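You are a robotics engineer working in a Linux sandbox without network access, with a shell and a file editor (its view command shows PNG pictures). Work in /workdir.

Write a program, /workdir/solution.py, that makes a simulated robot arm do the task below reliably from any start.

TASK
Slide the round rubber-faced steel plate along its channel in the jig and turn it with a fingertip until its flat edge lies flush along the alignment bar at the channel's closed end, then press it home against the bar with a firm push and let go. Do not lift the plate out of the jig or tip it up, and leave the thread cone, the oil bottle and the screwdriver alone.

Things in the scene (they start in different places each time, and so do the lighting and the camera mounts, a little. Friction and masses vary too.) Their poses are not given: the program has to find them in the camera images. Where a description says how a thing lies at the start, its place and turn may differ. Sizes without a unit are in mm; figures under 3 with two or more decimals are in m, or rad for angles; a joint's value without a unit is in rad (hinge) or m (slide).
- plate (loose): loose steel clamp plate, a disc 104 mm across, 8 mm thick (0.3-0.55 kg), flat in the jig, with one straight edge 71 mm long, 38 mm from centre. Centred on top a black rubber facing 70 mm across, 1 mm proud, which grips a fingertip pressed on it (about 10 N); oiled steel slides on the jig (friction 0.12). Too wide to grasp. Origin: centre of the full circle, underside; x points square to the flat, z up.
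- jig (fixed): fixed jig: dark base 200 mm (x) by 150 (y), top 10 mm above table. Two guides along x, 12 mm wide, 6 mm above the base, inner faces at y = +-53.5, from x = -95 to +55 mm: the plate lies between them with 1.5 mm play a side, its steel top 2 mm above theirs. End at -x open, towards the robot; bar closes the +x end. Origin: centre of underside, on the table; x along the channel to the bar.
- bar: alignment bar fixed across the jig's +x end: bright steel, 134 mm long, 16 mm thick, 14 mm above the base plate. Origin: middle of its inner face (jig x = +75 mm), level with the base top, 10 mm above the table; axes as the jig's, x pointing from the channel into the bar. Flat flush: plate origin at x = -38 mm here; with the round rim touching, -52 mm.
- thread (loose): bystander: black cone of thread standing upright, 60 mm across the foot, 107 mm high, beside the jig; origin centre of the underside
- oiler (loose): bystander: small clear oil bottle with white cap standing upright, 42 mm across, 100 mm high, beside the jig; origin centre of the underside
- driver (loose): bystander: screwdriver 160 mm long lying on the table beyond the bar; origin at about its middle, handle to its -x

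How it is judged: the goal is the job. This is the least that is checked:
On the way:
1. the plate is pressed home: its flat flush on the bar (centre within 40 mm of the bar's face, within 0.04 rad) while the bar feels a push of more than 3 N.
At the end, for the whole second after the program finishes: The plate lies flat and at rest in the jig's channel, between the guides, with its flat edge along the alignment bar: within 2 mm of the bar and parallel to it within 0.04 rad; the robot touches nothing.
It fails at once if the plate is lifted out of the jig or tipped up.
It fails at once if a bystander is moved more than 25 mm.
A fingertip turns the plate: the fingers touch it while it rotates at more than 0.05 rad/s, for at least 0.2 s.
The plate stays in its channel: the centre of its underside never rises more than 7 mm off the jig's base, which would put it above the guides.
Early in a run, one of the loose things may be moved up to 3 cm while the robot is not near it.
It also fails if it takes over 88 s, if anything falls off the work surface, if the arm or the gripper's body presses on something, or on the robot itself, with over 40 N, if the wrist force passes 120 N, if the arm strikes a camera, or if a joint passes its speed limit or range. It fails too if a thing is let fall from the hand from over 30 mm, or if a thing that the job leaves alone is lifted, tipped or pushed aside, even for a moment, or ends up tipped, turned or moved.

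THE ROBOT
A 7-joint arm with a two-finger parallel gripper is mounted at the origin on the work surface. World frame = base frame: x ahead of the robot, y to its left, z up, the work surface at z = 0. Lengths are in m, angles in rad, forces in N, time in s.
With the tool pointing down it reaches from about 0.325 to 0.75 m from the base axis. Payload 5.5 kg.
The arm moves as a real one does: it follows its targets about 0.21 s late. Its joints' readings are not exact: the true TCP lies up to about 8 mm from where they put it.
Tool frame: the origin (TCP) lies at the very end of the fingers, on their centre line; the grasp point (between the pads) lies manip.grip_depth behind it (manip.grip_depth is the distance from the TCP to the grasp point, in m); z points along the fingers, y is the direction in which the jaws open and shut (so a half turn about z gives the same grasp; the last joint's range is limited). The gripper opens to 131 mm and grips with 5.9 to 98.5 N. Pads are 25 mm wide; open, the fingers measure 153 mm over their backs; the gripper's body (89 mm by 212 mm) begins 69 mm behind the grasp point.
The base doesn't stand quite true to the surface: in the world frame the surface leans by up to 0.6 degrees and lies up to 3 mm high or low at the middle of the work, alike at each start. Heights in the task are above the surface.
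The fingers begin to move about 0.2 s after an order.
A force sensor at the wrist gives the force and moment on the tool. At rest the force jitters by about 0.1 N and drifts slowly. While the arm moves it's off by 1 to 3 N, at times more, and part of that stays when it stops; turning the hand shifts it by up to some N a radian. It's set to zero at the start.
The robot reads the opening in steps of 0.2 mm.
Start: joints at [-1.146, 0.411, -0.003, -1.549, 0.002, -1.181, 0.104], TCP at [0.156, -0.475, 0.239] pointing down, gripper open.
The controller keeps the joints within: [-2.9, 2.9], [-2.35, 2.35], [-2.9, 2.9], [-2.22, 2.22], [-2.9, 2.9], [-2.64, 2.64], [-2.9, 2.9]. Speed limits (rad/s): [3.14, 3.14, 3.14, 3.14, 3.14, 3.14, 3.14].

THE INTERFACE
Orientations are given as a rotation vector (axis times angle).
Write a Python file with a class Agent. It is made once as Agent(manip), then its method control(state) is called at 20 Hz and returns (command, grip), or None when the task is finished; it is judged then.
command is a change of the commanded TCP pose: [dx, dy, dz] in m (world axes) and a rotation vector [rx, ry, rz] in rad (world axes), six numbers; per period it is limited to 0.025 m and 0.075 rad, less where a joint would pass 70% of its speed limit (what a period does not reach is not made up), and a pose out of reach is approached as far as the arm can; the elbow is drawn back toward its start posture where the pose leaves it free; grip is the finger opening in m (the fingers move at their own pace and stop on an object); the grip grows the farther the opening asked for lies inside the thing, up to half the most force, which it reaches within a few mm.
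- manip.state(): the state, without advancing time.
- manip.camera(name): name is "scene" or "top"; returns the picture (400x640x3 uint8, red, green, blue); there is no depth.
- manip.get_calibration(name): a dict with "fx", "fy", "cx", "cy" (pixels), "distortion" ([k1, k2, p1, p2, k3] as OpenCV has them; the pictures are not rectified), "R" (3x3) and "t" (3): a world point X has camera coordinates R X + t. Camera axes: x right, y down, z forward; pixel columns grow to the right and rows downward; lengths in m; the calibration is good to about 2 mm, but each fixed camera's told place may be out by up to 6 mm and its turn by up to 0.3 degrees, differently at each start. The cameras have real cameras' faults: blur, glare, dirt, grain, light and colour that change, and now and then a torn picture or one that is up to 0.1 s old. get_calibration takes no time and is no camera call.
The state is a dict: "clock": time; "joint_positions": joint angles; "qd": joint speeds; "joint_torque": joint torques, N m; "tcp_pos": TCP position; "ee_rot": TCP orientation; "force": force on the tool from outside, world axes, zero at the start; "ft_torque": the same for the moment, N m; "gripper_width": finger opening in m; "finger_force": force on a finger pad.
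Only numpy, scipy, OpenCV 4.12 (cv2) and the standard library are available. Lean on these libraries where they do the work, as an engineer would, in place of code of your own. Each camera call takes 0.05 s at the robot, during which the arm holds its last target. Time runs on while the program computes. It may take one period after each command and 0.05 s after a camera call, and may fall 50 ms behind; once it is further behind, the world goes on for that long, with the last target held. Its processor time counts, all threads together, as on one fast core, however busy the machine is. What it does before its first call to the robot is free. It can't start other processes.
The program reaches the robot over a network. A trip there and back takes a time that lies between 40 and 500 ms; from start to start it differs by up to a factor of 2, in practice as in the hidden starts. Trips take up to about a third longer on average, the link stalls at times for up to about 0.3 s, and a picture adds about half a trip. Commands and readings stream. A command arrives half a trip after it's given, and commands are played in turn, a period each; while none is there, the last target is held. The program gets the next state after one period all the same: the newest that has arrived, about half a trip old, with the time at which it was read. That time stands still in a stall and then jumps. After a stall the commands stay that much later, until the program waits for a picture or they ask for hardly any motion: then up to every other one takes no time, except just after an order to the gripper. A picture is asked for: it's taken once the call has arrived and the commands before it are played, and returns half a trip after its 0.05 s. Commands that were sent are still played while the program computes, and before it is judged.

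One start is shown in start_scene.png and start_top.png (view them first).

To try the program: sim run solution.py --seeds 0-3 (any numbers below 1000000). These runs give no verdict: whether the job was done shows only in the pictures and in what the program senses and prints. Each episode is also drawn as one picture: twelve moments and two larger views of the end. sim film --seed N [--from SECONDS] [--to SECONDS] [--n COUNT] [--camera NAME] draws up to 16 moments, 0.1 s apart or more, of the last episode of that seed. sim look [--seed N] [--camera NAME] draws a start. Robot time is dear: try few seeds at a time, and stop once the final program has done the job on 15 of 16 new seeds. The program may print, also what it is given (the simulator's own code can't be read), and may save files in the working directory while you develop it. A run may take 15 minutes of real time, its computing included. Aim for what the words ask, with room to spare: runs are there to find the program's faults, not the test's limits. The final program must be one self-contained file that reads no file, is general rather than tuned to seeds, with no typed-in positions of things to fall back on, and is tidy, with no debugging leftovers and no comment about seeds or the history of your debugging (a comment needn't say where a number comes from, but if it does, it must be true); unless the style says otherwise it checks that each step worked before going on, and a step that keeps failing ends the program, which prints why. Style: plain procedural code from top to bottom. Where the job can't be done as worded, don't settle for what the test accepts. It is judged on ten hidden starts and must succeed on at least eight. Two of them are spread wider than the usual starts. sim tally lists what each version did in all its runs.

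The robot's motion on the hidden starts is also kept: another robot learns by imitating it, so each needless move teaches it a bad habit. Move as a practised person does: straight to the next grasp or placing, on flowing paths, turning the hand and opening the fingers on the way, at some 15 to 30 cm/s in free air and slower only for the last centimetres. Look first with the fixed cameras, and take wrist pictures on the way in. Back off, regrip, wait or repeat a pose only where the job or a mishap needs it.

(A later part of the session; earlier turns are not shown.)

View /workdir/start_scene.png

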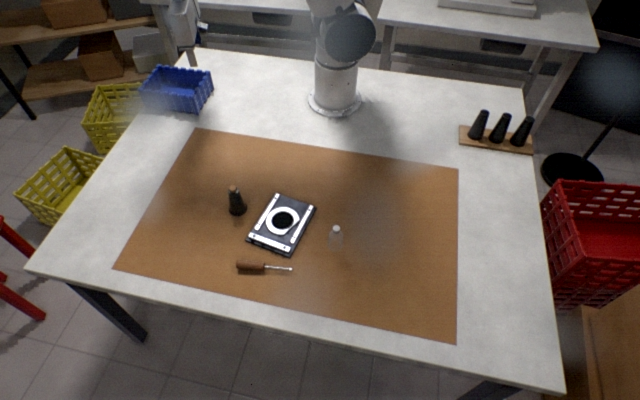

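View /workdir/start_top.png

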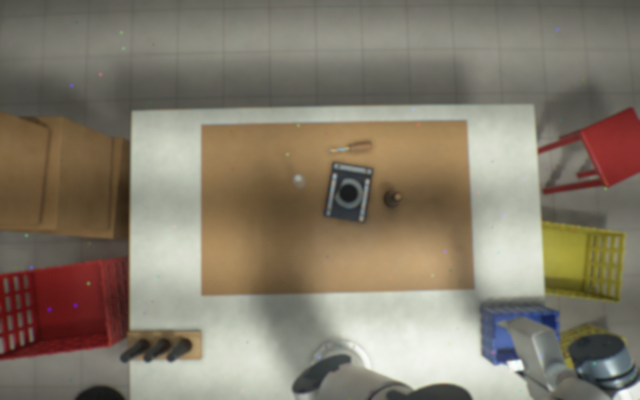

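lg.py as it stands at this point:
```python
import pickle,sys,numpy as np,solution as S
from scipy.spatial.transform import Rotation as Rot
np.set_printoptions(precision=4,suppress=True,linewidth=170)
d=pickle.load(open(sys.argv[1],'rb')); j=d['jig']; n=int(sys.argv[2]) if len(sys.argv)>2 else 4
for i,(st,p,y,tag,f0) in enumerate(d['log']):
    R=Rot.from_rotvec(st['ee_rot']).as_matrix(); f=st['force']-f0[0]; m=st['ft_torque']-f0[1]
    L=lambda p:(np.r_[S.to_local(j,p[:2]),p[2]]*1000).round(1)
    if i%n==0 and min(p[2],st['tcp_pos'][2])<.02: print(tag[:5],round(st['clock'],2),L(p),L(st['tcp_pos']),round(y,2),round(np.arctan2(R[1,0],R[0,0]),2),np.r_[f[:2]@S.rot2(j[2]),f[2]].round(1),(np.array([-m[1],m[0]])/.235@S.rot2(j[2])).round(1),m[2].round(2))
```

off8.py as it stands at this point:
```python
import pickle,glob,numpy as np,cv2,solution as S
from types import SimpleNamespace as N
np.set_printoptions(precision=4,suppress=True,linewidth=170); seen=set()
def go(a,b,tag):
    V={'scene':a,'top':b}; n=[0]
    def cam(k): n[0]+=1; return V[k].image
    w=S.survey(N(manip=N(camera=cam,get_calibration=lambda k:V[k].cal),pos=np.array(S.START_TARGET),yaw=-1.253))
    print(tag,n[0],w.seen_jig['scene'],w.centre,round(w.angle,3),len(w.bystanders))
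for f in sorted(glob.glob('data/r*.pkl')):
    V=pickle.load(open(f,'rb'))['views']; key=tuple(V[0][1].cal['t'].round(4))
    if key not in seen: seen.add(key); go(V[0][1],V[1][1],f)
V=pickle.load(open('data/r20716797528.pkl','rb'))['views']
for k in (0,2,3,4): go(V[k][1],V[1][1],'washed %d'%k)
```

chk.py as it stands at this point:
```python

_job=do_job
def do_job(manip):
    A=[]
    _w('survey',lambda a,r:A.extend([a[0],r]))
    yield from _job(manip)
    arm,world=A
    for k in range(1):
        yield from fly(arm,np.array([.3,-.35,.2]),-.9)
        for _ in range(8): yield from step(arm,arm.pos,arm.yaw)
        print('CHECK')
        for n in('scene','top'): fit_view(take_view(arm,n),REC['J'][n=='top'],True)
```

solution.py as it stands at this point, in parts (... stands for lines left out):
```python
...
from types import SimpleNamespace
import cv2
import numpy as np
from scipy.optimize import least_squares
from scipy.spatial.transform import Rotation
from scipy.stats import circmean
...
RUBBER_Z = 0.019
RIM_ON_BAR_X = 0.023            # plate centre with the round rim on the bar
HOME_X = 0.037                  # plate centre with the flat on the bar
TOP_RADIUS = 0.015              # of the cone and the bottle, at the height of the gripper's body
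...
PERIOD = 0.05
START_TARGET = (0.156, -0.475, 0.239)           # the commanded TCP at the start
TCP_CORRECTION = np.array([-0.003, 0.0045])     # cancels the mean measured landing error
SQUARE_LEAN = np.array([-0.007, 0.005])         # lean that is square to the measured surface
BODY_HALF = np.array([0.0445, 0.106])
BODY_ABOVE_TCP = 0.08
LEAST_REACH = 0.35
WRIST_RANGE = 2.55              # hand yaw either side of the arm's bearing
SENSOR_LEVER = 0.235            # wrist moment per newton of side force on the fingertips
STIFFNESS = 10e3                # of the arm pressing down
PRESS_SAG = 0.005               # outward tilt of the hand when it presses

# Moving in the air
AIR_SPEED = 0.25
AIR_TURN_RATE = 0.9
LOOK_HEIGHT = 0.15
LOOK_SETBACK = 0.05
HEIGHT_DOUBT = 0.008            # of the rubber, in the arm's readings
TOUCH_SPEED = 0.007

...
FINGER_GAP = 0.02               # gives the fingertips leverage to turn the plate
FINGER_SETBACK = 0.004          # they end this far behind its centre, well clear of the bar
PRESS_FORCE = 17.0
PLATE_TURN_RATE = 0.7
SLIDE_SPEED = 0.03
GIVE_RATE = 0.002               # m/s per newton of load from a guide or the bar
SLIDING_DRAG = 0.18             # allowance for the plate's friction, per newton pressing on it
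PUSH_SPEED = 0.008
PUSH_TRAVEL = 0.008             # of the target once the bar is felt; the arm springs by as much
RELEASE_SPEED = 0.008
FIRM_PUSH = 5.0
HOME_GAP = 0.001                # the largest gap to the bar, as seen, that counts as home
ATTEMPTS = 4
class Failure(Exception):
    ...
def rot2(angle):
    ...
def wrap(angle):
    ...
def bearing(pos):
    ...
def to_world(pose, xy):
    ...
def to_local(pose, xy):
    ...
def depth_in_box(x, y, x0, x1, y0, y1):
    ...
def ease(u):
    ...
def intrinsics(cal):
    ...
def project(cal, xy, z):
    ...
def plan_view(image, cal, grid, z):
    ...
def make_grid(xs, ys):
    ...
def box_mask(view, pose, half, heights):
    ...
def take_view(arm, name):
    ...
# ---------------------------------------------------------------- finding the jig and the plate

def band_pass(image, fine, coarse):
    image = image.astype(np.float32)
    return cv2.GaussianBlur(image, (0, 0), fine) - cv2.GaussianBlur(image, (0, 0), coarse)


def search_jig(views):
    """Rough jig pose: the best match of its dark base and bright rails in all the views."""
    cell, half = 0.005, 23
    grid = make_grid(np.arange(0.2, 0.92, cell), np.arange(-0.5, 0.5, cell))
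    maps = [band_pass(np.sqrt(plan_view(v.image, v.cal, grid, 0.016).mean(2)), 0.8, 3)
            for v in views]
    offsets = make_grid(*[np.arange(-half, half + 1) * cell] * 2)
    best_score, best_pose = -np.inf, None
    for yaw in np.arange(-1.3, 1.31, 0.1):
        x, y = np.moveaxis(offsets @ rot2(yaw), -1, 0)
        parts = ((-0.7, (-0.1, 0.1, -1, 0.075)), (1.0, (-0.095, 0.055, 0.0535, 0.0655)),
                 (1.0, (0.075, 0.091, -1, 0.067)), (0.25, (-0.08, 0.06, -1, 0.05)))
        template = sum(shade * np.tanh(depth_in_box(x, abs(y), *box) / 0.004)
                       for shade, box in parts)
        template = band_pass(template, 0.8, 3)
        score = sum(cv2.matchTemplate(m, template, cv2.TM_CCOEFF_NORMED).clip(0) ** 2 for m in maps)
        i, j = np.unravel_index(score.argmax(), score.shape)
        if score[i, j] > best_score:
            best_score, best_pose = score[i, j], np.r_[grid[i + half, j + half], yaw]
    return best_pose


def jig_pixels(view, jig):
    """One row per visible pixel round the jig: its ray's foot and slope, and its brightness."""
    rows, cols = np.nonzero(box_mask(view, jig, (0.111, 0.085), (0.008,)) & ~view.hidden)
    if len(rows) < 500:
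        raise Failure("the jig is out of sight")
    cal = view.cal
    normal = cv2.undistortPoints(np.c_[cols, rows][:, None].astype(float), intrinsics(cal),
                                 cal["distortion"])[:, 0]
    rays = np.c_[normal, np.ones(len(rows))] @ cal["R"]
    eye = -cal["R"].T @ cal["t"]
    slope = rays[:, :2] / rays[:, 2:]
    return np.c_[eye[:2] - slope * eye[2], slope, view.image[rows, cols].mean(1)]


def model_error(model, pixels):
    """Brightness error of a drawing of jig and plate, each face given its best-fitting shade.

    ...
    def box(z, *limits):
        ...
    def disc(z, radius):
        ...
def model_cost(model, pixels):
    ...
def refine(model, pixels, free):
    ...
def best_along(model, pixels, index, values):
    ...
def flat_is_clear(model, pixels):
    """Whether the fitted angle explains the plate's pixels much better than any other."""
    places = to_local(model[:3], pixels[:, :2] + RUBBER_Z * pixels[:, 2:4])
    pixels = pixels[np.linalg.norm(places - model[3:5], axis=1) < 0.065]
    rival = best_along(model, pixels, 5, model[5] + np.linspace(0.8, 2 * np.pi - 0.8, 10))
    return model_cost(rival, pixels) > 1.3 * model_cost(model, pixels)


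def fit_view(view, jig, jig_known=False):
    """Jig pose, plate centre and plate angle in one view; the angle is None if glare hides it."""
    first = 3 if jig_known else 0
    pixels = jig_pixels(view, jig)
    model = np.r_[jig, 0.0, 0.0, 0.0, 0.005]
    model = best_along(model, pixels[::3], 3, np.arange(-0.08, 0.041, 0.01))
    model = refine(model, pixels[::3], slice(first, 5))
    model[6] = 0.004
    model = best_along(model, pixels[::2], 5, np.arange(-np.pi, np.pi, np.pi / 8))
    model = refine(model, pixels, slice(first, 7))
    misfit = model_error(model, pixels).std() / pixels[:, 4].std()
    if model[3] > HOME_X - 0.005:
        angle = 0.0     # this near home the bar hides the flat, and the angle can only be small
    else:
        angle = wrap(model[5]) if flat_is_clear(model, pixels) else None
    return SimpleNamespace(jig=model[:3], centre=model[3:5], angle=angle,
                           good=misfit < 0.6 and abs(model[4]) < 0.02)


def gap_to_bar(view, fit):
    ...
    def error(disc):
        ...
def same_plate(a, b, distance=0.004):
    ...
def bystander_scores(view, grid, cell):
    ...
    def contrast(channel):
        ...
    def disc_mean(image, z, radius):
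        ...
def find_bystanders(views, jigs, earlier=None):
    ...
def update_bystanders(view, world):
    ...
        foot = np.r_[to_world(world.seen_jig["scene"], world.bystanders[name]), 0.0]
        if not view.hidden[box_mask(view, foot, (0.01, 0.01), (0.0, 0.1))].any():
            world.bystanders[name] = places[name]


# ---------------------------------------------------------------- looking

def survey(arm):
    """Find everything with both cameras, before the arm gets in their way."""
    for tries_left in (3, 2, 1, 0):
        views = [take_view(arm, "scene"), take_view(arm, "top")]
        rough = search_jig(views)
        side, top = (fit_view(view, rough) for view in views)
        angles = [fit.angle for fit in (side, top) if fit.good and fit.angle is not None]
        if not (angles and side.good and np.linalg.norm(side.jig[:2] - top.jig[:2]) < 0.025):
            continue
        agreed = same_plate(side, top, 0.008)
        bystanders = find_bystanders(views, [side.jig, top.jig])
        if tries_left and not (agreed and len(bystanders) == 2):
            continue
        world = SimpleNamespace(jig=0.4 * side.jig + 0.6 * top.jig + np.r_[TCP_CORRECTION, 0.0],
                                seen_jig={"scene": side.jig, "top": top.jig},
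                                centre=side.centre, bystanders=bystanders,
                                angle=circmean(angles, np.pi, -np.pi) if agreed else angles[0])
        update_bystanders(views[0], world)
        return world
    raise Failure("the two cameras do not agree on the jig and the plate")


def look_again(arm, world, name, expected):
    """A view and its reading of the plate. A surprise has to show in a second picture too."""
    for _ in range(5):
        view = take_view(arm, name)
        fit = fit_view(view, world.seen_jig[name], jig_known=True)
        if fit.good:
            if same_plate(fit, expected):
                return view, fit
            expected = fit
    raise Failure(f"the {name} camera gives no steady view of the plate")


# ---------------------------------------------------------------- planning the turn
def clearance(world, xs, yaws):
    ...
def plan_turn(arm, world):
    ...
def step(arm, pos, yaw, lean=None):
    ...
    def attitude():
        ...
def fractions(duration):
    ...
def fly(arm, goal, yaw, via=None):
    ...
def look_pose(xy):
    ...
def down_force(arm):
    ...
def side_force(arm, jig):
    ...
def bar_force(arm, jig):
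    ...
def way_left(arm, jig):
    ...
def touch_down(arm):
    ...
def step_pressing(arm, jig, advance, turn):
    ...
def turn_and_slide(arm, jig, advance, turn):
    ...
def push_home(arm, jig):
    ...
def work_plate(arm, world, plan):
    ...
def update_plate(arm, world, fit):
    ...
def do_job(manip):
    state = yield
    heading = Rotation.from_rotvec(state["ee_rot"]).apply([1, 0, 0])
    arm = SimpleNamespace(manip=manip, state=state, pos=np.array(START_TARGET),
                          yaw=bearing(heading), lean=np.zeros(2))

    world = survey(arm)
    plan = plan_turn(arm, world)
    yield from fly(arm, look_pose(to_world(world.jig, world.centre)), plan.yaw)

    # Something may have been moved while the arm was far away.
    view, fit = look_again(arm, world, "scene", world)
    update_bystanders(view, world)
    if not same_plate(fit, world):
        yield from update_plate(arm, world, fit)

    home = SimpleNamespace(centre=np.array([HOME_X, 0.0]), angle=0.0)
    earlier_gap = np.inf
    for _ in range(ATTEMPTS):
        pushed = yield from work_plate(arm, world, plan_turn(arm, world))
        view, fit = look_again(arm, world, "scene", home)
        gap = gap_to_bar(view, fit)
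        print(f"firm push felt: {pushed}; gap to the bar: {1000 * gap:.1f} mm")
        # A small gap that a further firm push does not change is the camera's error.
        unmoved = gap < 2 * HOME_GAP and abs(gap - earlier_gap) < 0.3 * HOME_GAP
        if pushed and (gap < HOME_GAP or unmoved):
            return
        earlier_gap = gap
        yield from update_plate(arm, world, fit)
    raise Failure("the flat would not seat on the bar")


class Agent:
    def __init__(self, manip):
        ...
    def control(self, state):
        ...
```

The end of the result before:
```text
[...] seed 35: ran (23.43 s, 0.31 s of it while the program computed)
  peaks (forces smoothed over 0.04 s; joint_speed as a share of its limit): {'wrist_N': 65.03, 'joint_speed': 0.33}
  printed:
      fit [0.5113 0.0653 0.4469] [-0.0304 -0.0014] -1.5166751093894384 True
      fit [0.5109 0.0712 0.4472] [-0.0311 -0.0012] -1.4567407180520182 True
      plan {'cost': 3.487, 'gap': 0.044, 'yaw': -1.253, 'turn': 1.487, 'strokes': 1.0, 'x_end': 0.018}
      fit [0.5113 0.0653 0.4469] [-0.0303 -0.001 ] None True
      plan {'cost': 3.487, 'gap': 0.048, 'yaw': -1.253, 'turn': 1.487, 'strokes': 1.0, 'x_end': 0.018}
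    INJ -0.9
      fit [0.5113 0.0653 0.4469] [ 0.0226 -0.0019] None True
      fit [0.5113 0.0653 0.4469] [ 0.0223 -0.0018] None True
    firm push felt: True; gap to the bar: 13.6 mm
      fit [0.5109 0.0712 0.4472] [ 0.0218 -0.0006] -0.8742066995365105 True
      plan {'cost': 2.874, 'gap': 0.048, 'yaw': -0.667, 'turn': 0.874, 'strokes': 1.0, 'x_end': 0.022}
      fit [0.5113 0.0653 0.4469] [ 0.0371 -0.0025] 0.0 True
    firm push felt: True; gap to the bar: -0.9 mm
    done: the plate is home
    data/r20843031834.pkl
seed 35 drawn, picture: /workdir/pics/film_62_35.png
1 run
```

```bash
cd /workdir; python3 - <<'E'
s=open('solution.py').read()
old=s[s.index("    model = np.r_[jig, 0.0, 0.0, 0.0, 0.005]"):s.index("    model[6] = 0.004")]
s=s.replace(old,'''    # The bar's top and side can be mistaken for each other, so an unknown jig gets several starts.
    models = []
    for shift in (0.0,) if jig_known else (-0.01, 0.0, 0.01):
        model = np.r_[to_world(jig, [shift, 0.0]), jig[2], 0.0, 0.0, 0.0, 0.005]
        model = best_along(model, pixels[::3], 3, np.arange(-0.08, 0.041, 0.01))
        models.append(refine(model, pixels[::3], slice(first, 5)))
    model = min(models, key=lambda model: model_cost(model, pixels))
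''')
s=s.replace("if pushed and (gap < HOME_GAP or unmoved)","if pushed and (-2 * HOME_GAP < gap < HOME_GAP or unmoved)")
open('solution.py','w').write(s)
E
python3 off8.py; cat > off9.py <<'E'
import pickle,glob,numpy as np,solution as S
rng=np.random.default_rng(0); seen=set()
for f in sorted(glob.glob('data/r*.pkl')):
    V=pickle.load(open(f,'rb'))['views']; key=tuple(V[0][1].cal['t'].round(4))
    if key in seen: continue
    seen.add(key); r=S.search_jig([V[0][1],V[1][1]]); o=[]
    for k in (0,1):
        X=[S.fit_view(V[k][1],r+rng.uniform(-1,1,3)*[.007,.007,.04]).centre[0]*1e3 for _ in range(5)]
        o+=[round(np.median(X),1),round(np.ptp(X),1)]
    print(f,*o)
E
OMP_NUM_THREADS=1 python3 off9.py
```

```text
data/r19675845.pkl 2 [ 0.6131 -0.1036 -0.4026] [-0.0081  0.0004] 1.356 2
data/r19678420.pkl 2 [0.5812 0.1015 0.4487] [-0.0205 -0.0004] 2.773 2
data/r19680962.pkl 2 [ 0.6064 -0.0499 -0.4851] [0.0005 0.001 ] -2.236 2
data/r19827892.pkl 2 [0.4873 0.0044 0.0843] [-0.031   0.0001] 1.737 2
data/r19835769.pkl 2 [ 0.4878  0.1446 -0.2124] [-0.0341 -0.0003] 1.335 2
data/r19838023.pkl 2 [ 0.5123  0.0018 -0.4096] [-0.0089  0.0009] 1.794 2
data/r20230080.pkl 2 [ 0.5724  0.0087 -0.1193] [0.0096 0.0006] 2.449 2
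data/r20258962.pkl 2 [ 0.5006 -0.0981  0.2763] [-0.0026  0.0013] -1.444 2
data/r20259109.pkl 2 [ 0.5596 -0.0674 -0.359 ] [-0.0124 -0.0004] -1.766 2
data/r20259201.pkl 2 [ 0.463   0.0268 -0.2755] [-0.0235 -0.0001] -1.871 2
data/r20260245.pkl 2 [0.5071 0.0476 0.2852] [0.0041 0.0002] 2.598 2
data/r20367957.pkl 2 [ 0.6411  0.0481 -0.3191] [-0.0186 -0.001 ] 1.563 2
data/r20378338.pkl 2 [ 0.5266 -0.0414 -0.4609] [-0.0303  0.0029] 1.617 2
data/r20527615.pkl 2 [ 0.5519 -0.057   0.1524] [-0.0157  0.0007] -1.8 2
data/r20527645.pkl 2 [ 0.6144  0.1374 -0.3873] [-0.0068  0.0004] 1.972 2
data/r20527666.pkl 2 [ 0.4707 -0.0208 -0.4065] [-0.0071  0.0006] 1.579 2
data/r20531956.pkl 2 [ 0.5209 -0.1377  0.0088] [-0.0097  0.0004] 1.507 2
data/r20531961.pkl 2 [ 0.5546  0.0058 -0.1747] [0.0062 0.0007] 1.895 2
data/r20531984.pkl 2 [ 0.6171 -0.1449  0.2136] [ 0.0022 -0.0002] 1.837 2
data/r20532082.pkl 2 [ 0.55   -0.1677 -0.1316] [-0.0356 -0.0008] -1.99 2
data/r20536237.pkl 2 [0.64   0.0806 0.0924] [0.0003 0.0003] 1.542 2
data/r20536249.pkl 2 [ 0.4782  0.0627 -0.2382] [-0.0289 -0.0006] 2.626 2
data/r20536285.pkl 2 [ 0.6237  0.0387 -0.4636] [-0.0335 -0.0011] -1.321 2
data/r20536365.pkl 2 [ 0.6229 -0.1118 -0.0199] [-0.0054  0.    ] 1.815 2
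data/r20540212.pkl 2 [ 0.518   0.0982 -0.1762] [-0.0044  0.001 ] -2.447 2
data/r20540241.pkl 2 [ 0.5099  0.1285 -0.2482] [-0.0089 -0.0003] -2.971 2
data/r20540276.pkl 2 [0.5516 0.073  0.1575] [-0.0132  0.0001] -1.514 2
data/r20540283.pkl 2 [0.5113 0.0653 0.4469] [-0.0304 -0.0014] -1.487 2
data/r20544090.pkl 2 [ 0.5298 -0.014  -0.0997] [-0.0054 -0.    ] -1.641 2
data/r20544254.pkl 2 [ 0.5495 -0.0552  0.1978] [-0.0202 -0.    ] 1.422 2
data/r20544285.pkl 2 [ 0.4871 -0.1802  0.1379] [ 0.0059 -0.0014] 3.121 2
data/r20544327.pkl 2 [ 0.5526  0.0831 -0.1935] [-0.009   0.0006] 1.999 2
washed 0 2 [0.5113 0.0653 0.4469] [-0.0304 -0.0014] -1.487 2
washed 2 2 [0.5128 0.0636 0.4569] [-0.0311  0.0017] -1.457 2
washed 3 2 [0.5128 0.0639 0.4551] [-0.0313  0.0013] -1.457 2
washed 4 2 [0.5128 0.064  0.455 ] [-0.0314  0.001 ] -1.457 2
data/r19675845.pkl -8.1 0.0 -8.0 0.2
data/r19678420.pkl -20.5 0.1 -21.8 0.8
data/r19680962.pkl 0.5 0.1 0.4 0.4
data/r19827892.pkl -31.1 0.1 -30.2 0.5
data/r19835769.pkl -34.1 0.0 -31.5 0.2
data/r19838023.pkl -9.0 0.0 -8.3 0.1
data/r20230080.pkl 9.7 0.0 8.6 0.4
data/r20258962.pkl -2.6 0.1 -2.9 0.2
data/r20259109.pkl -12.4 0.2 -12.4 0.3
data/r20259201.pkl -23.4 0.1 -21.1 0.4
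data/r20260245.pkl 4.1 0.0 2.8 0.4
data/r20367957.pkl -18.7 0.1 -19.5 0.1
data/r20378338.pkl -30.3 0.2 -29.7 0.6
data/r20527615.pkl -15.7 0.0 -13.9 0.7
data/r20527645.pkl -6.8 0.1 -5.7 0.4
data/r20527666.pkl -7.1 0.2 -6.6 0.5
data/r20531956.pkl -9.7 0.0 -9.5 0.1
data/r20531961.pkl 6.2 0.0 6.7 0.3
data/r20531984.pkl 2.3 0.1 1.0 0.4
data/r20532082.pkl -35.6 0.0 -33.8 0.2
data/r20536237.pkl 0.2 0.2 -1.0 0.1
data/r20536249.pkl -28.9 0.0 -29.3 0.4
data/r20536285.pkl -33.6 0.2 -31.9 0.5
data/r20536365.pkl -5.5 0.2 -5.5 0.1
data/r20540212.pkl -4.4 0.1 -4.4 0.2
data/r20540241.pkl -8.9 0.0 -9.6 0.3
data/r20540276.pkl -13.3 0.1 -13.2 0.2
data/r20540283.pkl -30.4 0.1 -31.1 0.3
data/r20544090.pkl -5.5 0.2 -2.4 0.6
data/r20544254.pkl -20.2 0.1 -20.4 0.2
data/r20544285.pkl 5.8 0.2 7.1 2.3
data/r20544327.pkl -9.0 0.1 -7.8 0.2
```

```bash
cd /workdir; awk 'length>100{print FILENAME": "FNR}' solution.py; sim run solution.py --seeds 100-107 | grep -v -e printed -e drawn
```

```text
seed 100: ran (14.6 s, 0.33 s of it while the program computed)
  peaks (forces smoothed over 0.04 s; joint_speed as a share of its limit): {'wrist_N': 41.42, 'joint_speed': 0.29}
    firm push felt: True; gap to the bar: -0.1 mm
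    done: the plate is home
seed 101: ran (16.1 s, 0.35 s of it while the program computed)
  peaks (forces smoothed over 0.04 s; joint_speed as a share of its limit): {'wrist_N': 52.87, 'joint_speed': 0.29}
    firm push felt: True; gap to the bar: -0.0 mm
    done: the plate is home
seed 102: ran (16.02 s, 0.34 s of it while the program computed)
  peaks (forces smoothed over 0.04 s; joint_speed as a share of its limit): {'wrist_N': 45.83, 'joint_speed': 0.36}
    firm push felt: True; gap to the bar: 0.1 mm
    done: the plate is home
seed 103: ran (3.68 s, 0.73 s of it while the program computed)
  peaks (forces smoothed over 0.04 s; joint_speed as a share of its limit): {'wrist_N': 0.63, 'joint_speed': 0.0}
    stopped: the two cameras do not agree on the jig and the plate
seed 104: ran (16.42 s, 0.33 s of it while the program computed)
  peaks (forces smoothed over 0.04 s; joint_speed as a share of its limit): {'wrist_N': 52.94, 'joint_speed': 0.29}
    firm push felt: True; gap to the bar: 0.3 mm
    done: the plate is home
seed 105: ran (17.12 s, 0.35 s of it while the program computed)
  peaks (forces smoothed over 0.04 s; joint_speed as a share of its limit): {'wrist_N': 48.63, 'joint_speed': 0.32}
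    firm push felt: True; gap to the bar: 0.3 mm
    done: the plate is home
seed 106: ran (15.54 s, 0.35 s of it while the program computed)
  peaks (forces smoothed over 0.04 s; joint_speed as a share of its limit): {'wrist_N': 55.21, 'joint_speed': 0.29}
    firm push felt: True; gap to the bar: 0.2 mm
    done: the plate is home
seed 107: ran (14.53 s, 0.31 s of it while the program computed)
  peaks (forces smoothed over 0.04 s; joint_speed as a share of its limit): {'wrist_N': 51.73, 'joint_speed': 0.32}
    firm push felt: True; gap to the bar: -1.2 mm
    done: the plate is home
8 run
```

```bash
cd /workdir; cat solution.py rec.py > x.py; sim run x.py --seeds 103 | tee out.txt; python3 - <<'E'
import pickle,re,numpy as np,cv2,solution as S
d=pickle.load(open(re.search(r'data/r.*pkl',open('out.txt').read())[0],'rb')); V=d['views']
print(S.search_jig([V[0][1],V[1][1]]),S.search_jig([V[0][1]]),S.search_jig([V[1][1]]))
cv2.imwrite('o.png',cv2.resize(np.hstack([V[0][1].image,V[1][1].image]),None,fx=1.5,fy=1.5)[...,::-1])
E
```

View /workdir/o.png

```text
seed 103: ran (3.73 s, 0.78 s of it while the program computed)
  peaks (forces smoothed over 0.04 s; joint_speed as a share of its limit): {'wrist_N': 0.63, 'joint_speed': 0.0}
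  printed:
      fit [ 0.5112 -0.1442  0.3324] [ 0.02   -0.0098] None False
      fit [ 0.518  -0.1522  0.3561] [ 0.0028 -0.0008] -2.5496181023624462 True
      fit [ 0.5111 -0.1443  0.3327] [ 0.0202 -0.0092] None False
      fit [ 0.518  -0.1522  0.3561] [ 0.0028 -0.0008] -2.5493586534086567 True
      fit [ 0.5111 -0.1442  0.3327] [ 0.0201 -0.0094] None False
      fit [ 0.518  -0.1522  0.356 ] [ 0.0028 -0.0008] -2.550865809119658 True
      fit [ 0.5112 -0.1442  0.3326] [ 0.0201 -0.0096] None False
      fit [ 0.518  -0.1522  0.3561] [ 0.0028 -0.0008] -2.548998696404846 True
    stopped: the two cameras do not agree on the jig and the plate
    data/r20946743028.pkl
1 run
[ 0.52 -0.15  0.4 ] [ 0.52  -0.165  0.4  ] [ 0.52 -0.15  0.4 ]
```

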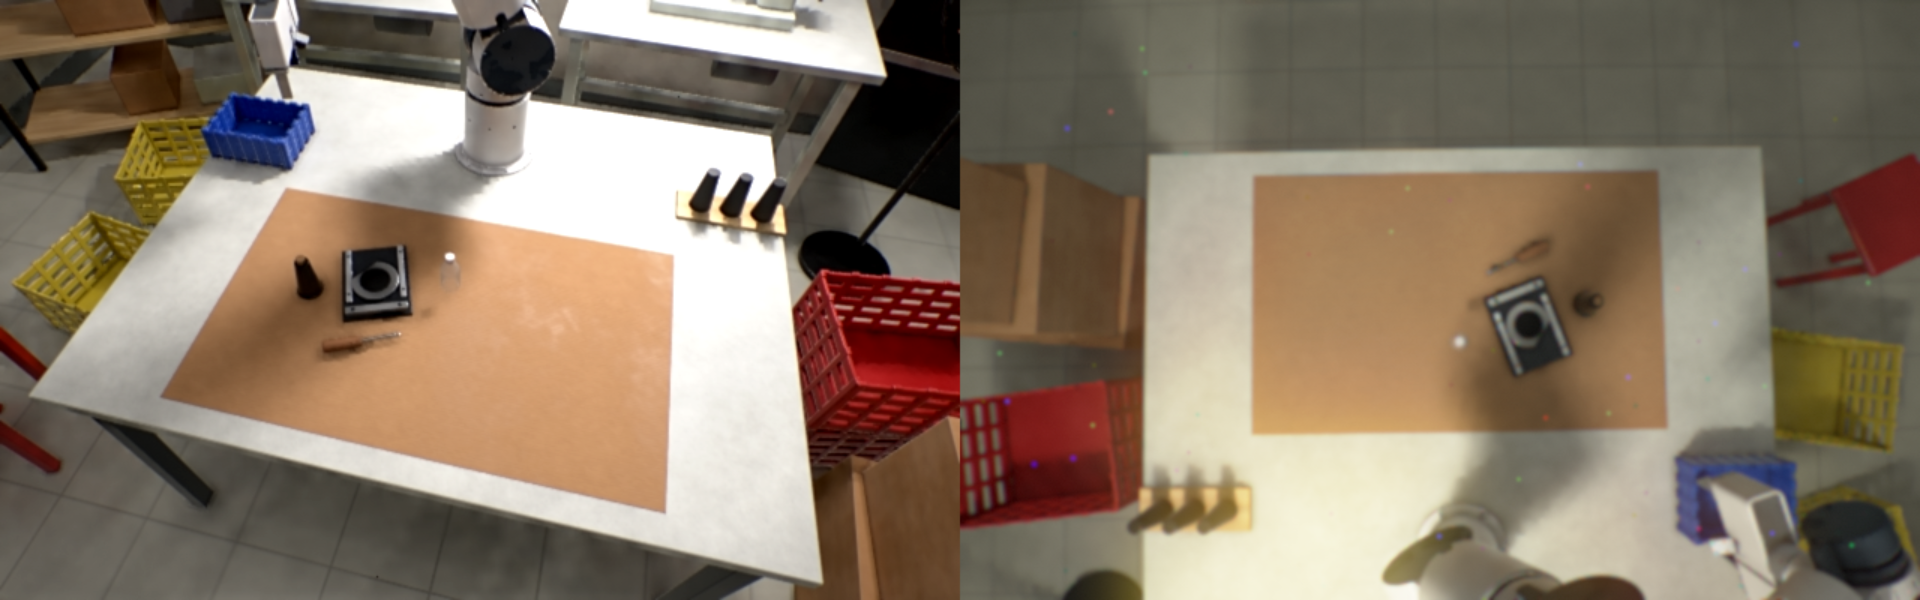

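```bash
cd /workdir; python3 - <<'E'
s=open('solution.py').read()
def between(a,b,new):
    global s
    i=s.index(a); j=s.index(b,i); s=s[:i]+new+s[j:]
between("def search_jig","def jig_pixels",'''def search_jig(views):
    """For each view, the jig poses to start a fit from, by matching its dark base and bright rails.

    The cameras' calibrations differ, so each view's own best match near the shared one is used too.
    """
    cell, half = 0.005, 23
    grid = make_grid(np.arange(0.2, 0.92, cell), np.arange(-0.5, 0.5, cell))
    maps = [band_pass(np.sqrt(plan_view(v.image, v.cal, grid, 0.016).mean(2)), 0.8, 3)
            for v in views]
    offsets = make_grid(*[np.arange(-half, half + 1) * cell] * 2)
    parts = ((-0.7, (-0.1, 0.1, -1, 0.075)), (1.0, (-0.095, 0.055, 0.0535, 0.0655)),
             (1.0, (0.075, 0.091, -1, 0.067)), (0.25, (-0.08, 0.06, -1, 0.05)))
    yaws, scores = np.arange(-1.3, 1.31, 0.1), []
    for yaw in yaws:
        x, y = np.moveaxis(offsets @ rot2(yaw), -1, 0)
        template = band_pass(sum(shade * np.tanh(depth_in_box(x, abs(y), *box) / 0.004)
                                 for shade, box in parts), 0.8, 3)
        scores.append([cv2.matchTemplate(m, template, cv2.TM_CCOEFF_NORMED) for m in maps])
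    scores, places = np.swapaxes(scores, 0, 1).clip(0) ** 2, grid[half:-half, half:-half]

    def best(score):
        k, i, j = np.unravel_index(score.argmax(), score.shape)
        return np.r_[places[i, j], yaws[k]]

    shared = best(scores.sum(0))
    near = ((np.linalg.norm(places - shared[:2], axis=-1) < CAMERA_DISAGREEMENT)
            & (abs(yaws - shared[2]) < 0.15)[:, None, None])
    # The bar's top and side can be mistaken for each other, hence the shifts along the channel.
    return [[np.r_[to_world(pose, [shift, 0.0]), pose[2]]
             for pose in (best(score * near), shared) for shift in (0.0, -0.01, 0.01)]
            for score in scores]


''')
between("def fit_view","    model[6] = 0.004",'''def fit_view(view, jigs):
    """Jig pose, plate centre and plate angle in one view; the angle is None if glare hides it.

    Several jig poses are starts for finding the jig; a single one is taken as known.
    """
    first = 3 if len(jigs) == 1 else 0
    pixels = jig_pixels(view, jigs[0])
    models = []
    for jig in np.unique(jigs, axis=0):
        model = np.r_[jig, 0.0, 0.0, 0.0, 0.005]
        model = best_along(model, pixels[::3], 3, np.arange(-0.08, 0.041, 0.01))
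        models.append(refine(model, pixels[::3], slice(first, 5)))
    model = min(models, key=lambda model: model_cost(model, pixels))
    pixels = jig_pixels(view, model[:3])
''')
s=s.replace("""        rough = search_jig(views)
        side, top = (fit_view(view, rough) for view in views)
""","""        side, top = map(fit_view, views, search_jig(views))
""").replace("""        if not (angles and side.good and np.linalg.norm(side.jig[:2] - top.jig[:2]) < 0.025):""","""        apart = np.linalg.norm(side.jig[:2] - top.jig[:2])
        if not (angles and side.good and apart < CAMERA_DISAGREEMENT):""")
s=s.replace("fit_view(view, world.seen_jig[name], jig_known=True)","fit_view(view, [world.seen_jig[name]])")
s=s.replace("PRESS_SAG = 0.005 ","CAMERA_DISAGREEMENT = 0.033     # the most by which the two cameras may differ on a place\nPRESS_SAG = 0.005 ",1)
l="CAMERA_DISAGREEMENT = 0.033     # the most by which the two cameras may differ on a place\n"
s=s.replace(l,"").replace("\n# Moving in the air",l+"\n# Moving in the air")
open('solution.py','w').write(s)
E
python3 off8.py | tail -8; cat > off9.py <<'E'
import pickle,glob,numpy as np,solution as S,time
from types import SimpleNamespace as N
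rng=np.random.default_rng(0); seen=set(); bad=0; tot=0
def go(a,b,d):
    V={'scene':a,'top':b}; n=[0]; C={k:dict(V[k].cal) for k in V}; C['scene']['t']=a.cal['t']+a.cal['R']@d
    def cam(k): n[0]+=1; return V[k].image
    try: w=S.survey(N(manip=N(camera=cam,get_calibration=lambda k:C[k]),pos=np.array(S.START_TARGET),yaw=-1.253))
    except S.Failure as e: return np.array([9,9,9,9.])
    return np.r_[w.centre[0],w.angle,n[0],len(w.bystanders)]
P=[]
for f in sorted(glob.glob('data/r*.pkl')):
    V=pickle.load(open(f,'rb'))['views']; key=tuple(V[0][1].cal['t'].round(4))
    if key not in seen: seen.add(key); P.append((f,V[0][1],V[1][1]))
V=pickle.load(open('data/r20716797528.pkl','rb'))['views']; P+=[('washed',V[k][1],V[1][1]) for k in(2,3)]
for f,a,b in P:
    t=time.process_time(); r=go(a,b,np.zeros(3)); t=time.process_time()-t
    for k in range(5):
        an=rng.uniform(0,6.28); q=go(a,b,.014*np.r_[np.cos(an),np.sin(an),0]); tot+=1
        if abs(q[0]-r[0])>.001 or abs(S.wrap(q[1]-r[1]))>.05 or q[2]>2 or q[3]!=2: bad+=1; print(f,r,q)
print(bad,tot,t)
E
OMP_NUM_THREADS=1 python3 off9.py; awk 'length>100{print FILENAME": "FNR}' solution.py
```

```text
data/r20544254.pkl 2 [ 0.5495 -0.0552  0.1979] [-0.0202 -0.    ] 1.422 2
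data/r20544285.pkl 2 [ 0.4872 -0.1802  0.138 ] [ 0.0058 -0.0014] 3.12 2
data/r20544327.pkl 2 [ 0.5526  0.0831 -0.1934] [-0.0091  0.0006] 1.998 2
data/r20946743028.pkl 2 [ 0.5202 -0.1676  0.3527] [0.0043 0.0002] -2.539 2
washed 0 2 [0.5113 0.0653 0.4472] [-0.0304 -0.0015] -1.487 2
washed 2 2 [0.5128 0.0638 0.4563] [-0.0311  0.0015] -1.457 2
washed 3 2 [0.5127 0.064  0.4547] [-0.0314  0.0011] -1.457 2
washed 4 2 [0.5127 0.0642 0.4542] [-0.0314  0.0009] -1.457 2
washed [-0.03138004 -1.45704659  2.          2.        ] [-0.04909678 -1.45704659  8.          2.        ]
1 175 0.3012805559999947
```

```bash
cd /workdir; sim run solution.py --seeds 103,200-207 | grep -v -e printed
```

```text
seed 103: ran (15.18 s, 0.39 s of it while the program computed)
  peaks (forces smoothed over 0.04 s; joint_speed as a share of its limit): {'wrist_N': 59.74, 'joint_speed': 0.43}
    firm push felt: True; gap to the bar: -0.3 mm
    done: the plate is home
seed 200: ran (15.97 s, 0.42 s of it while the program computed)
  peaks (forces smoothed over 0.04 s; joint_speed as a share of its limit): {'wrist_N': 50.47, 'joint_speed': 0.31}
    firm push felt: True; gap to the bar: -0.7 mm
    done: the plate is home
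seed 201: ran (17.62 s, 0.38 s of it while the program computed)
  peaks (forces smoothed over 0.04 s; joint_speed as a share of its limit): {'wrist_N': 47.84, 'joint_speed': 0.3}
    firm push felt: True; gap to the bar: -0.2 mm
    done: the plate is home
seed 202: ran (14.64 s, 0.38 s of it while the program computed)
  peaks (forces smoothed over 0.04 s; joint_speed as a share of its limit): {'wrist_N': 42.48, 'joint_speed': 0.28}
    firm push felt: True; gap to the bar: 0.3 mm
    done: the plate is home
seed 203: ran (23.78 s, 1.32 s of it while the program computed)
  peaks (forces smoothed over 0.04 s; joint_speed as a share of its limit): {'wrist_N': 51.58, 'joint_speed': 0.29}
    firm push felt: True; gap to the bar: -10.4 mm
    firm push felt: True; gap to the bar: -10.3 mm
    done: the plate is home
seed 204: ran (14.26 s, 0.43 s of it while the program computed)
  peaks (forces smoothed over 0.04 s; joint_speed as a share of its limit): {'wrist_N': 48.21, 'joint_speed': 0.3}
    firm push felt: True; gap to the bar: 0.2 mm
    done: the plate is home
seed 205: ran (14.17 s, 0.41 s of it while the program computed)
  peaks (forces smoothed over 0.04 s; joint_speed as a share of its limit): {'wrist_N': 58.17, 'joint_speed': 0.28}
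    firm push felt: True; gap to the bar: 0.2 mm
    done: the plate is home
seed 206: ran (14.43 s, 0.38 s of it while the program computed)
  peaks (forces smoothed over 0.04 s; joint_speed as a share of its limit): {'wrist_N': 39.5, 'joint_speed': 0.29}
    firm push felt: True; gap to the bar: -0.9 mm
    done: the plate is home
seed 207: ran (23.14 s, 0.42 s of it while the program computed)
  peaks (forces smoothed over 0.04 s; joint_speed as a share of its limit): {'wrist_N': 57.82, 'joint_speed': 0.29}
    firm push felt: True; gap to the bar: 1.5 mm
    firm push felt: True; gap to the bar: 1.6 mm
    done: the plate is home
seed 103 drawn, picture: /workdir/pics/film_80_103.png
seed 200 drawn, picture: /workdir/pics/film_80_200.png
seed 201 drawn, picture: /workdir/pics/film_80_201.png
seed 202 drawn, picture: /workdir/pics/film_80_202.png
seed 203 drawn, picture: /workdir/pics/film_80_203.png
seed 204 drawn, picture: /workdir/pics/film_80_204.png
seed 205 drawn, picture: /workdir/pics/film_80_205.png
seed 206 drawn, picture: /workdir/pics/film_80_206.png
seed 207 drawn, picture: /workdir/pics/film_80_207.png
9 run
```

```bash
cd /workdir; sed -i "s/REC\['J'\]\[n=='top'\],True)/[world.seen_jig[n]])/" chk.py; cat solution.py rec.py chk.py > x.py; sim run x.py --seeds 203,207 | tee out.txt | grep -v ' by '; cat > v8.py <<'E'
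import pickle,sys,numpy as np,cv2,solution as S
rows=[]
for f in sys.argv[1:]:
    d=pickle.load(open(f,'rb')); T=[]; V=d['views']
    for n,v,st in V[:2]+V[-4:]:
        j=d['J'][n=='top']; g=S.to_world(j,S.make_grid(np.arange(.125,-.115,-.0006),np.arange(.085,-.085,-.0006)))
        im=cv2.remap(v.image,S.project(v.cal,g,.024),None,cv2.INTER_CUBIC)
        for x in(.075,.091): im[int((.125-x)/.0006),::6]=(255,0,0)
        T.append(im)
    rows.append(np.hstack(T))
cv2.imwrite('o.png',np.vstack(rows)[...,::-1])
E
python3 v8.py $(grep -o 'data/r.*pkl' out.txt); python3 lg.py $(grep -o 'data/r.*pkl' out.txt|tail -1) 4 | tail -45
```

View /workdir/o.png

```text
seed 203: ran (26.82 s, 1.28 s of it while the program computed)
  peaks (forces smoothed over 0.04 s; joint_speed as a share of its limit): {'wrist_N': 51.4, 'joint_speed': 0.54}
  printed:
      fit [ 0.5251  0.0597 -0.2708] [-0.0084  0.0037] None True
      fit [ 0.5268  0.07   -0.2671] [-0.0221  0.0007] 2.861482193061889 True
      fit [ 0.5253  0.0595 -0.2696] [-0.0087  0.004 ] None True
      fit [ 0.5268  0.07   -0.267 ] [-0.0221  0.0008] 2.86364251301392 True
      fit [ 0.5247  0.0599 -0.2741] [-0.008   0.0034] None True
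      fit [ 0.5268  0.07   -0.267 ] [-0.0221  0.0007] 2.8629261861663764 True
      fit [ 0.5248  0.0598 -0.2735] [-0.0081  0.0036] None True
      fit [ 0.5268  0.07   -0.267 ] [-0.0222  0.0008] 2.8618836992258405 True
      plan {'cost': 5.655, 'gap': 0.025, 'yaw': 0.507, 'turn': -2.862, 'strokes': 1.0, 'x_end': 0.018}
      fit [ 0.5248  0.0598 -0.2735] [-0.0081  0.0041] None True
      plan {'cost': 5.303, 'gap': 0.025, 'yaw': 0.507, 'turn': -2.862, 'strokes': 1.0, 'x_end': 0.018}
      fit [ 0.5248  0.0598 -0.2735] [0.0471 0.001 ] 0.0 True
      fit [ 0.5248  0.0598 -0.2735] [0.0469 0.0008] 0.0 True
    firm push felt: True; gap to the bar: -10.5 mm
      plan {'cost': 2.0, 'gap': 0.08, 'yaw': -2.355, 'turn': -0.0, 'strokes': 1.0, 'x_end': 0.047}
      fit [ 0.5248  0.0598 -0.2735] [0.0473 0.0005] 0.0 True
      fit [ 0.5248  0.0598 -0.2735] [0.0467 0.0002] 0.0 True
    firm push felt: True; gap to the bar: -10.4 mm
    CHECK
      fit [ 0.5248  0.0598 -0.2735] [0.0467 0.0003] 0.0 True
      fit [ 0.5268  0.07   -0.267 ] [ 0.0353 -0.0015] 0.0 True
    done: the plate is home
    data/r21179044285.pkl
seed 207: ran (26.19 s, 0.39 s of it while the program computed)
  peaks (forces smoothed over 0.04 s; joint_speed as a share of its limit): {'wrist_N': 57.82, 'joint_speed': 0.53}
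  printed:
      fit [0.5367 0.0067 0.0722] [-0.0009 -0.0001] 2.2437698493007074 True
      fit [0.5362 0.0072 0.0763] [ 0.0015 -0.0002] 2.2476983347686863 True
      plan {'cost': 4.606, 'gap': 0.035, 'yaw': -0.213, 'turn': -2.246, 'strokes': 1.0, 'x_end': 0.018}
      fit [0.5367 0.0067 0.0722] [-0.001  -0.0001] 2.247297761274911 True
      plan {'cost': 4.398, 'gap': 0.035, 'yaw': -0.213, 'turn': -2.246, 'strokes': 1.0, 'x_end': 0.018}
      fit [0.5367 0.0067 0.0722] [ 0.0351 -0.0012] 0.0 True
    firm push felt: True; gap to the bar: 1.5 mm
      plan {'cost': 2.0, 'gap': 0.052, 'yaw': -2.459, 'turn': -0.0, 'strokes': 1.0, 'x_end': 0.035}
      fit [0.5367 0.0067 0.0722] [ 0.0351 -0.0013] 0.0 True
    firm push felt: True; gap to the bar: 1.6 mm
    CHECK
      fit [0.5367 0.0067 0.0722] [ 0.0351 -0.0013] 0.0 True
      fit [0.5362 0.0072 0.0763] [ 0.037  -0.0011] 0.0 True
    done: the plate is home
    data/r21178497093.pkl
seed 203 drawn, picture: /workdir/pics/film_82_203.png
seed 207 drawn, picture: /workdir/pics/film_82_207.png
2 run
push_ 9.37 [18.5 10.  14.9] [16.1  8.9 15.8] -2.46 -2.45 [-4.6 -0.8 30.9] [-3.4  1.6] 0.06
push_ 9.57 [20.4 10.7 15.1] [18.1  8.5 15.6] -2.46 -2.46 [-5.5  0.9 45. ] [-5.7  3.4] -0.07
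push_ 9.78 [22.  11.2 15.3] [20.4  8.6 15.6] -2.46 -2.46 [-5.6 -0.4 41.7] [-5.3  2.3] -0.07
push_ 9.97 [23.6 11.3 15.5] [22.7  8.8 15.7] -2.46 -2.46 [-4.9 -2.3 34.9] [-4.3 -0.2] -0.05
push_ 10.17 [25.2 11.3 15.5] [24.5  9.2 15.8] -2.46 -2.46 [-4.6 -3.4 30.8] [-3.8 -1. ] -0.04
push_ 10.38 [26.8 11.3 15.6] [26.1  9.6 15.8] -2.46 -2.46 [-4.3 -2.7 30.3] [-3.8 -0.6] -0.04
push_ 10.57 [28.4 11.3 15.6] [27.7  9.7 15.8] -2.46 -2.46 [-5.  -2.8 30.7] [-3.8 -0.3] -0.04
push_ 10.78 [30.  11.3 15.6] [29.2  9.8 15.8] -2.46 -2.46 [-4.8 -2.7 30.2] [-3.8 -0.2] -0.04
push_ 10.97 [31.6 11.3 15.6] [30.8  9.8 15.8] -2.46 -2.46 [-4.3 -2.8 30.7] [-3.8 -0.1] -0.04
push_ 11.18 [33.2 11.3 15.6] [32.4  9.7 15.9] -2.46 -2.46 [-4.4 -2.7 31.1] [-3.8 -0.1] -0.04
push_ 11.37 [34.8 11.3 15.6] [34.   9.7 15.9] -2.46 -2.46 [-4.5 -2.6 31.2] [-3.9 -0. ] -0.04
push_ 11.57 [36.4 11.3 15.6] [35.8  9.7 15.8] -2.46 -2.46 [-5.1 -2.3 32.4] [-4.   0.1] -0.04
push_ 11.78 [38.  11.3 15.6] [37.4  9.6 15.8] -2.46 -2.46 [-4.6 -2.2 34.1] [-4.2  0.3] -0.04
push_ 11.97 [39.6 11.3 15.6] [38.9  9.4 15.8] -2.46 -2.46 [-5.2 -1.9 36.9] [-4.6  0.6] -0.04
push_ 12.18 [41.2 11.3 15.6] [39.8  9.3 15.8] -2.46 -2.46 [-5.1 -1.9 40.9] [-4.8  0.8] -0.05
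push_ 12.38 [42.8 11.3 15.6] [41.   9.1 15.7] -2.46 -2.46 [-5.5 -1.8 41.8] [-5.   0.7] -0.05
push_ 12.57 [44.4 11.3 15.6] [42.6  9.  15.7] -2.46 -2.46 [-6.  -1.7 42.3] [-5.1  0.7] -0.06
push_ 12.78 [46.  11.3 15.6] [43.4  9.1 15.7] -2.46 -2.46 [-8.3 -1.4 45.7] [-7.7  1.1] -0.06
push_ 12.97 [47.6 11.3 15.5] [43.6  9.  15.7] -2.46 -2.46 [-11.9  -0.4  49.5] [-11.4   1.8] -0.14
push_ 13.18 [50.  11.3 17.1] [43.9  9.  15.6] -2.46 -2.46 [-15.3   0.3  53.4] [-15.1   2.5] -0.23
push_ 13.38 [52.4 11.3 18.7] [44.1  9.  15.6] -2.46 -2.46 [-18.2   0.4  53.9] [-18.    2.5] -0.32
push_ 13.57 [54.8 11.3 20.3] [44.3  9.  15.7] -2.46 -2.46 [-19.8  -0.5  46.7] [-19.3   1.5] -0.42
push_ 13.78 [55.6 11.3 21.8] [44.7  9.  15.9] -2.46 -2.47 [-20.8  -1.3  37.5] [-20.5   0.3] -0.5
push_ 13.97 [55.6 11.3 22.8] [46.   9.2 16.1] -2.46 -2.46 [-19.3  -2.8  24.3] [-18.6  -1.2] -0.29
push_ 14.18 [55.6 11.3 23.5] [47.8  9.5 16.3] -2.46 -2.46 [-10.   -4.    8.8] [-8.6 -2.3] -0.11
fly 14.38 [54.9 11.3 38.6] [52.7 11.9 18.2] -2.46 -2.46 [-1.  -2.7 -0.3] [-0.2 -0.2] -0.02
touch 16.88 [31.1 -1.2 19.4] [31.3 -1.2 25.2] -2.46 -2.46 [0.1 0.1 0.2] [-0.1  0. ] -0.01
touch 17.07 [31.1 -1.2 17.9] [31.2 -1.2 21.7] -2.46 -2.46 [-0.   0.3 -0.1] [-0.  0.] 0.01
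touch 17.28 [31.1 -1.2 16.5] [31.  -1.2 19.3] -2.46 -2.46 [-0.   0.5  0.3] [-0.  0.] -0.0
touch 17.48 [31.1 -1.2 15.1] [31.  -1.3 17.7] -2.46 -2.46 [-0.1  0.5  0.4] [-0.  0.] 0.0
touch 17.68 [31.1 -1.2 14.7] [30.9 -1.3 16.4] -2.46 -2.46 [-1.2  0.7  4.9] [-1.4  0.8] -0.0
push_ 17.88 [32.3 -1.  14.6] [31.  -1.4 16.2] -2.46 -2.46 [-4.8  2.6 19.5] [-5.1  2.7] 0.01
push_ 18.08 [34.3 -0.6 14.8] [31.  -1.5 16.1] -2.46 -2.46 [-6.4  3.2 25. ] [-6.8  3.4] 0.0
push_ 18.28 [36.7 -0.6 15.4] [31.  -1.5 16.1] -2.46 -2.46 [-8.   3.2 29.6] [-8.5  3.5] 0.01
push_ 18.48 [39.1 -0.6 16.5] [31.  -1.5 16. ] -2.46 -2.46 [-12.3   4.5  39.1] [-13.    4.5] 0.01
push_ 18.68 [41.1 -0.6 17.7] [31.1 -1.5 16. ] -2.46 -2.46 [-16.5   4.9  39.2] [-17.2   4.6] 0.01
push_ 18.88 [41.1 -0.6 19.1] [31.2 -1.5 16.1] -2.46 -2.46 [-19.3   4.4  34.7] [-20.1   4.1] -0.0
push_ 19.08 [41.1 -0.6 20.1] [31.3 -1.5 16.2] -2.46 -2.46 [-19.9   3.7  26.8] [-20.6   3.1] -0.08
push_ 19.28 [41.1 -0.6 21. ] [31.3 -1.5 16.2] -2.46 -2.46 [-18.3   2.8  22.3] [-18.8   2.3] -0.11
push_ 19.48 [41.1 -0.6 21.7] [31.3 -1.5 16.3] -2.46 -2.46 [-16.7   2.3  20.2] [-17.2   1.9] -0.12
push_ 19.68 [41.1 -0.6 22.4] [31.3 -1.5 16.3] -2.46 -2.46 [-15.6   2.1  19. ] [-15.9   1.7] -0.12
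push_ 19.88 [41.1 -0.6 23.1] [31.3 -1.5 16.3] -2.46 -2.46 [-14.6   1.9  18.1] [-14.8   1.5] -0.12
push_ 20.08 [41.1 -0.6 23.7] [31.3 -1.5 16.3] -2.46 -2.46 [-13.6   1.6  17.1] [-13.8   1.3] -0.11
push_ 20.27 [41.1 -0.6 24.3] [31.3 -1.5 16.3] -2.46 -2.46 [-12.6   1.4  16.2] [-12.9   1.1] -0.11
fly 20.48 [40.9 -0.6 33.2] [34.9 -0.8 17.2] -2.46 -2.46 [-1.   0.  -0.6] [-0.2  0. ] -0.01
```

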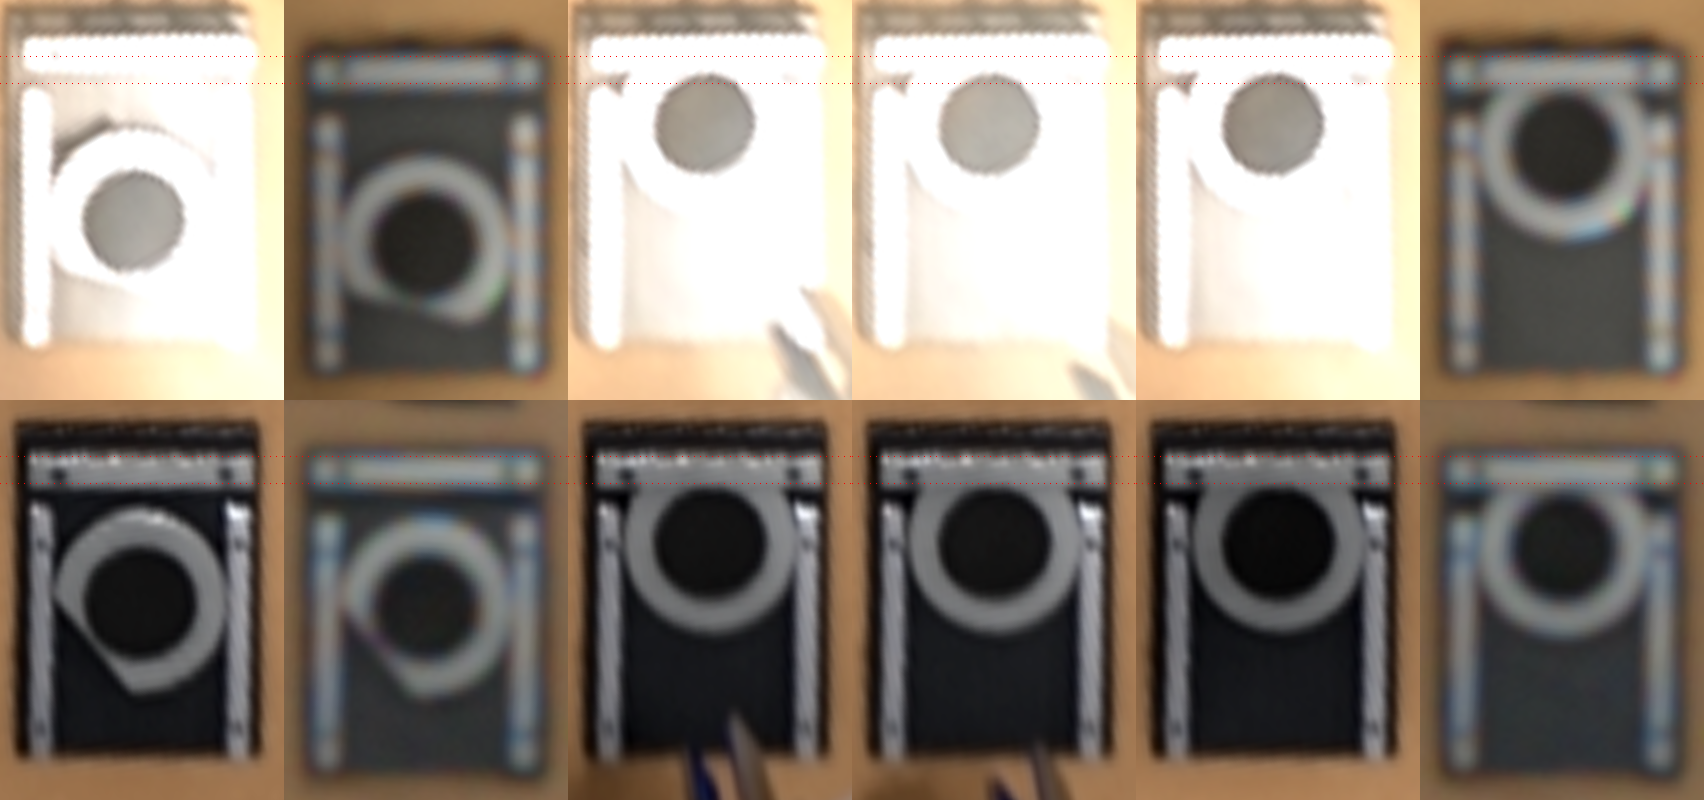

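```bash
cd /workdir; python3 - <<'E'
s=open('solution.py').read()
def between(a,b,new):
    global s
    i=s.index(a); j=s.index(b,i); s=s[:i]+new+s[j:]
between("def survey","def look_again",'''def survey(arm):
    """Find everything with both cameras, before the arm gets in their way."""
    for tries_left in (3, 2, 1, 0):
        views = [take_view(arm, "scene"), take_view(arm, "top")]
        side, top = map(fit_view, views, search_jig(views))
        clear = [fit for fit in (side, top) if fit.good and fit.angle is not None]
        apart = np.linalg.norm(to_world(side.jig, side.centre) - to_world(top.jig, top.centre))
        if not clear or apart > CAMERA_DISAGREEMENT:
            continue
        if not same_plate(clear[0], clear[-1], 0.008):
            if tries_left:
                continue
            clear = [top]

        # The sharper scene camera counts double, unless glare has spoilt its view of the steel.
        centre = (2 * clear[0].centre + clear[-1].centre) / 3
        angle = circmean([fit.angle for fit in clear], np.pi, -np.pi)
        jigs = [np.r_[to_world(fit.jig, fit.centre - centre), fit.jig[2]] for fit in (side, top)]
        bystanders = find_bystanders(views, jigs)
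        if tries_left and len(bystanders) < 2:
            continue
        world = SimpleNamespace(jig=0.4 * jigs[0] + 0.6 * jigs[1] + np.r_[TCP_CORRECTION, 0.0],
                                seen_jig={"scene": jigs[0], "top": jigs[1]},
                                centre=centre, angle=angle, bystanders=bystanders)
        update_bystanders(views[0], world)
        return world
    raise Failure("the two cameras do not agree on the jig and the plate")


''')
s=s.replace("unmoved = gap < 2 * HOME_GAP and abs","unmoved = abs(gap) < 5 * HOME_GAP and abs")
open('solution.py','w').write(s)
E
cat > off10.py <<'E'
import pickle,glob,numpy as np,solution as S
from types import SimpleNamespace as N
seen=set()
for f in sorted(glob.glob('data/r*.pkl'),reverse=True):
    V=pickle.load(open(f,'rb'))['views']; key=tuple(V[0][1].cal['t'].round(4))
    if key in seen or len(V)<4 or any(k in f for k in('r2011','r2022','r2023','r20946')): continue
    seen.add(key); W={'scene':V[0][1],'top':V[1][1]}
    w=S.survey(N(manip=N(camera=lambda k:W[k].image,get_calibration=lambda k:W[k].cal),pos=np.array(S.START_TARGET),yaw=-1.253))
    v=[x[1] for x in V if x[0]=='scene'][-1]; fit=S.fit_view(v,[w.seen_jig['scene']]); h=[x[1] for x in V if x[0]=='scene'][1]; g=S.fit_view(h,[w.seen_jig['scene']])
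    print(f,fit.good,round(S.gap_to_bar(v,fit)*1e3,1),g.good,S.same_plate(g,w),len(w.bystanders))
E
python3 off10.py;  OMP_NUM_THREADS=1 python3 off9.py; awk 'length>100{print FILENAME": "FNR}' solution.py
```

```text
data/r21179044285.pkl True 3.5 True True 2
data/r21178497093.pkl True 0.9 True True 2
data/r20843031834.pkl True -0.6 True True 2
data/r20692201526.pkl True 0.5 True True 2
data/r20689794593.pkl True -0.5 True True 2
data/r20636091395.pkl True -0.2 True True 2
data/r20378338.pkl True 1.1 True True 2
data/r20367957.pkl True 0.3 True True 2
data/r20363617.pkl True -0.6 True True 2
data/r20362433.pkl True -0.6 True True 2
data/r20260245.pkl True 1.5 True True 2
data/r20259109.pkl True 0.9 True True 2
data/r20258962.pkl True 1.3 True True 2
data/r20000161.pkl True 0.6 True True 2
data/r19998738.pkl True -0.4 True True 2
data/r19994609.pkl True 0.1 True True 2
data/r19768134.pkl True -0.0 True True 2
data/r19762224.pkl True -0.3 True True 2
0 185 0.3566087070000066
```

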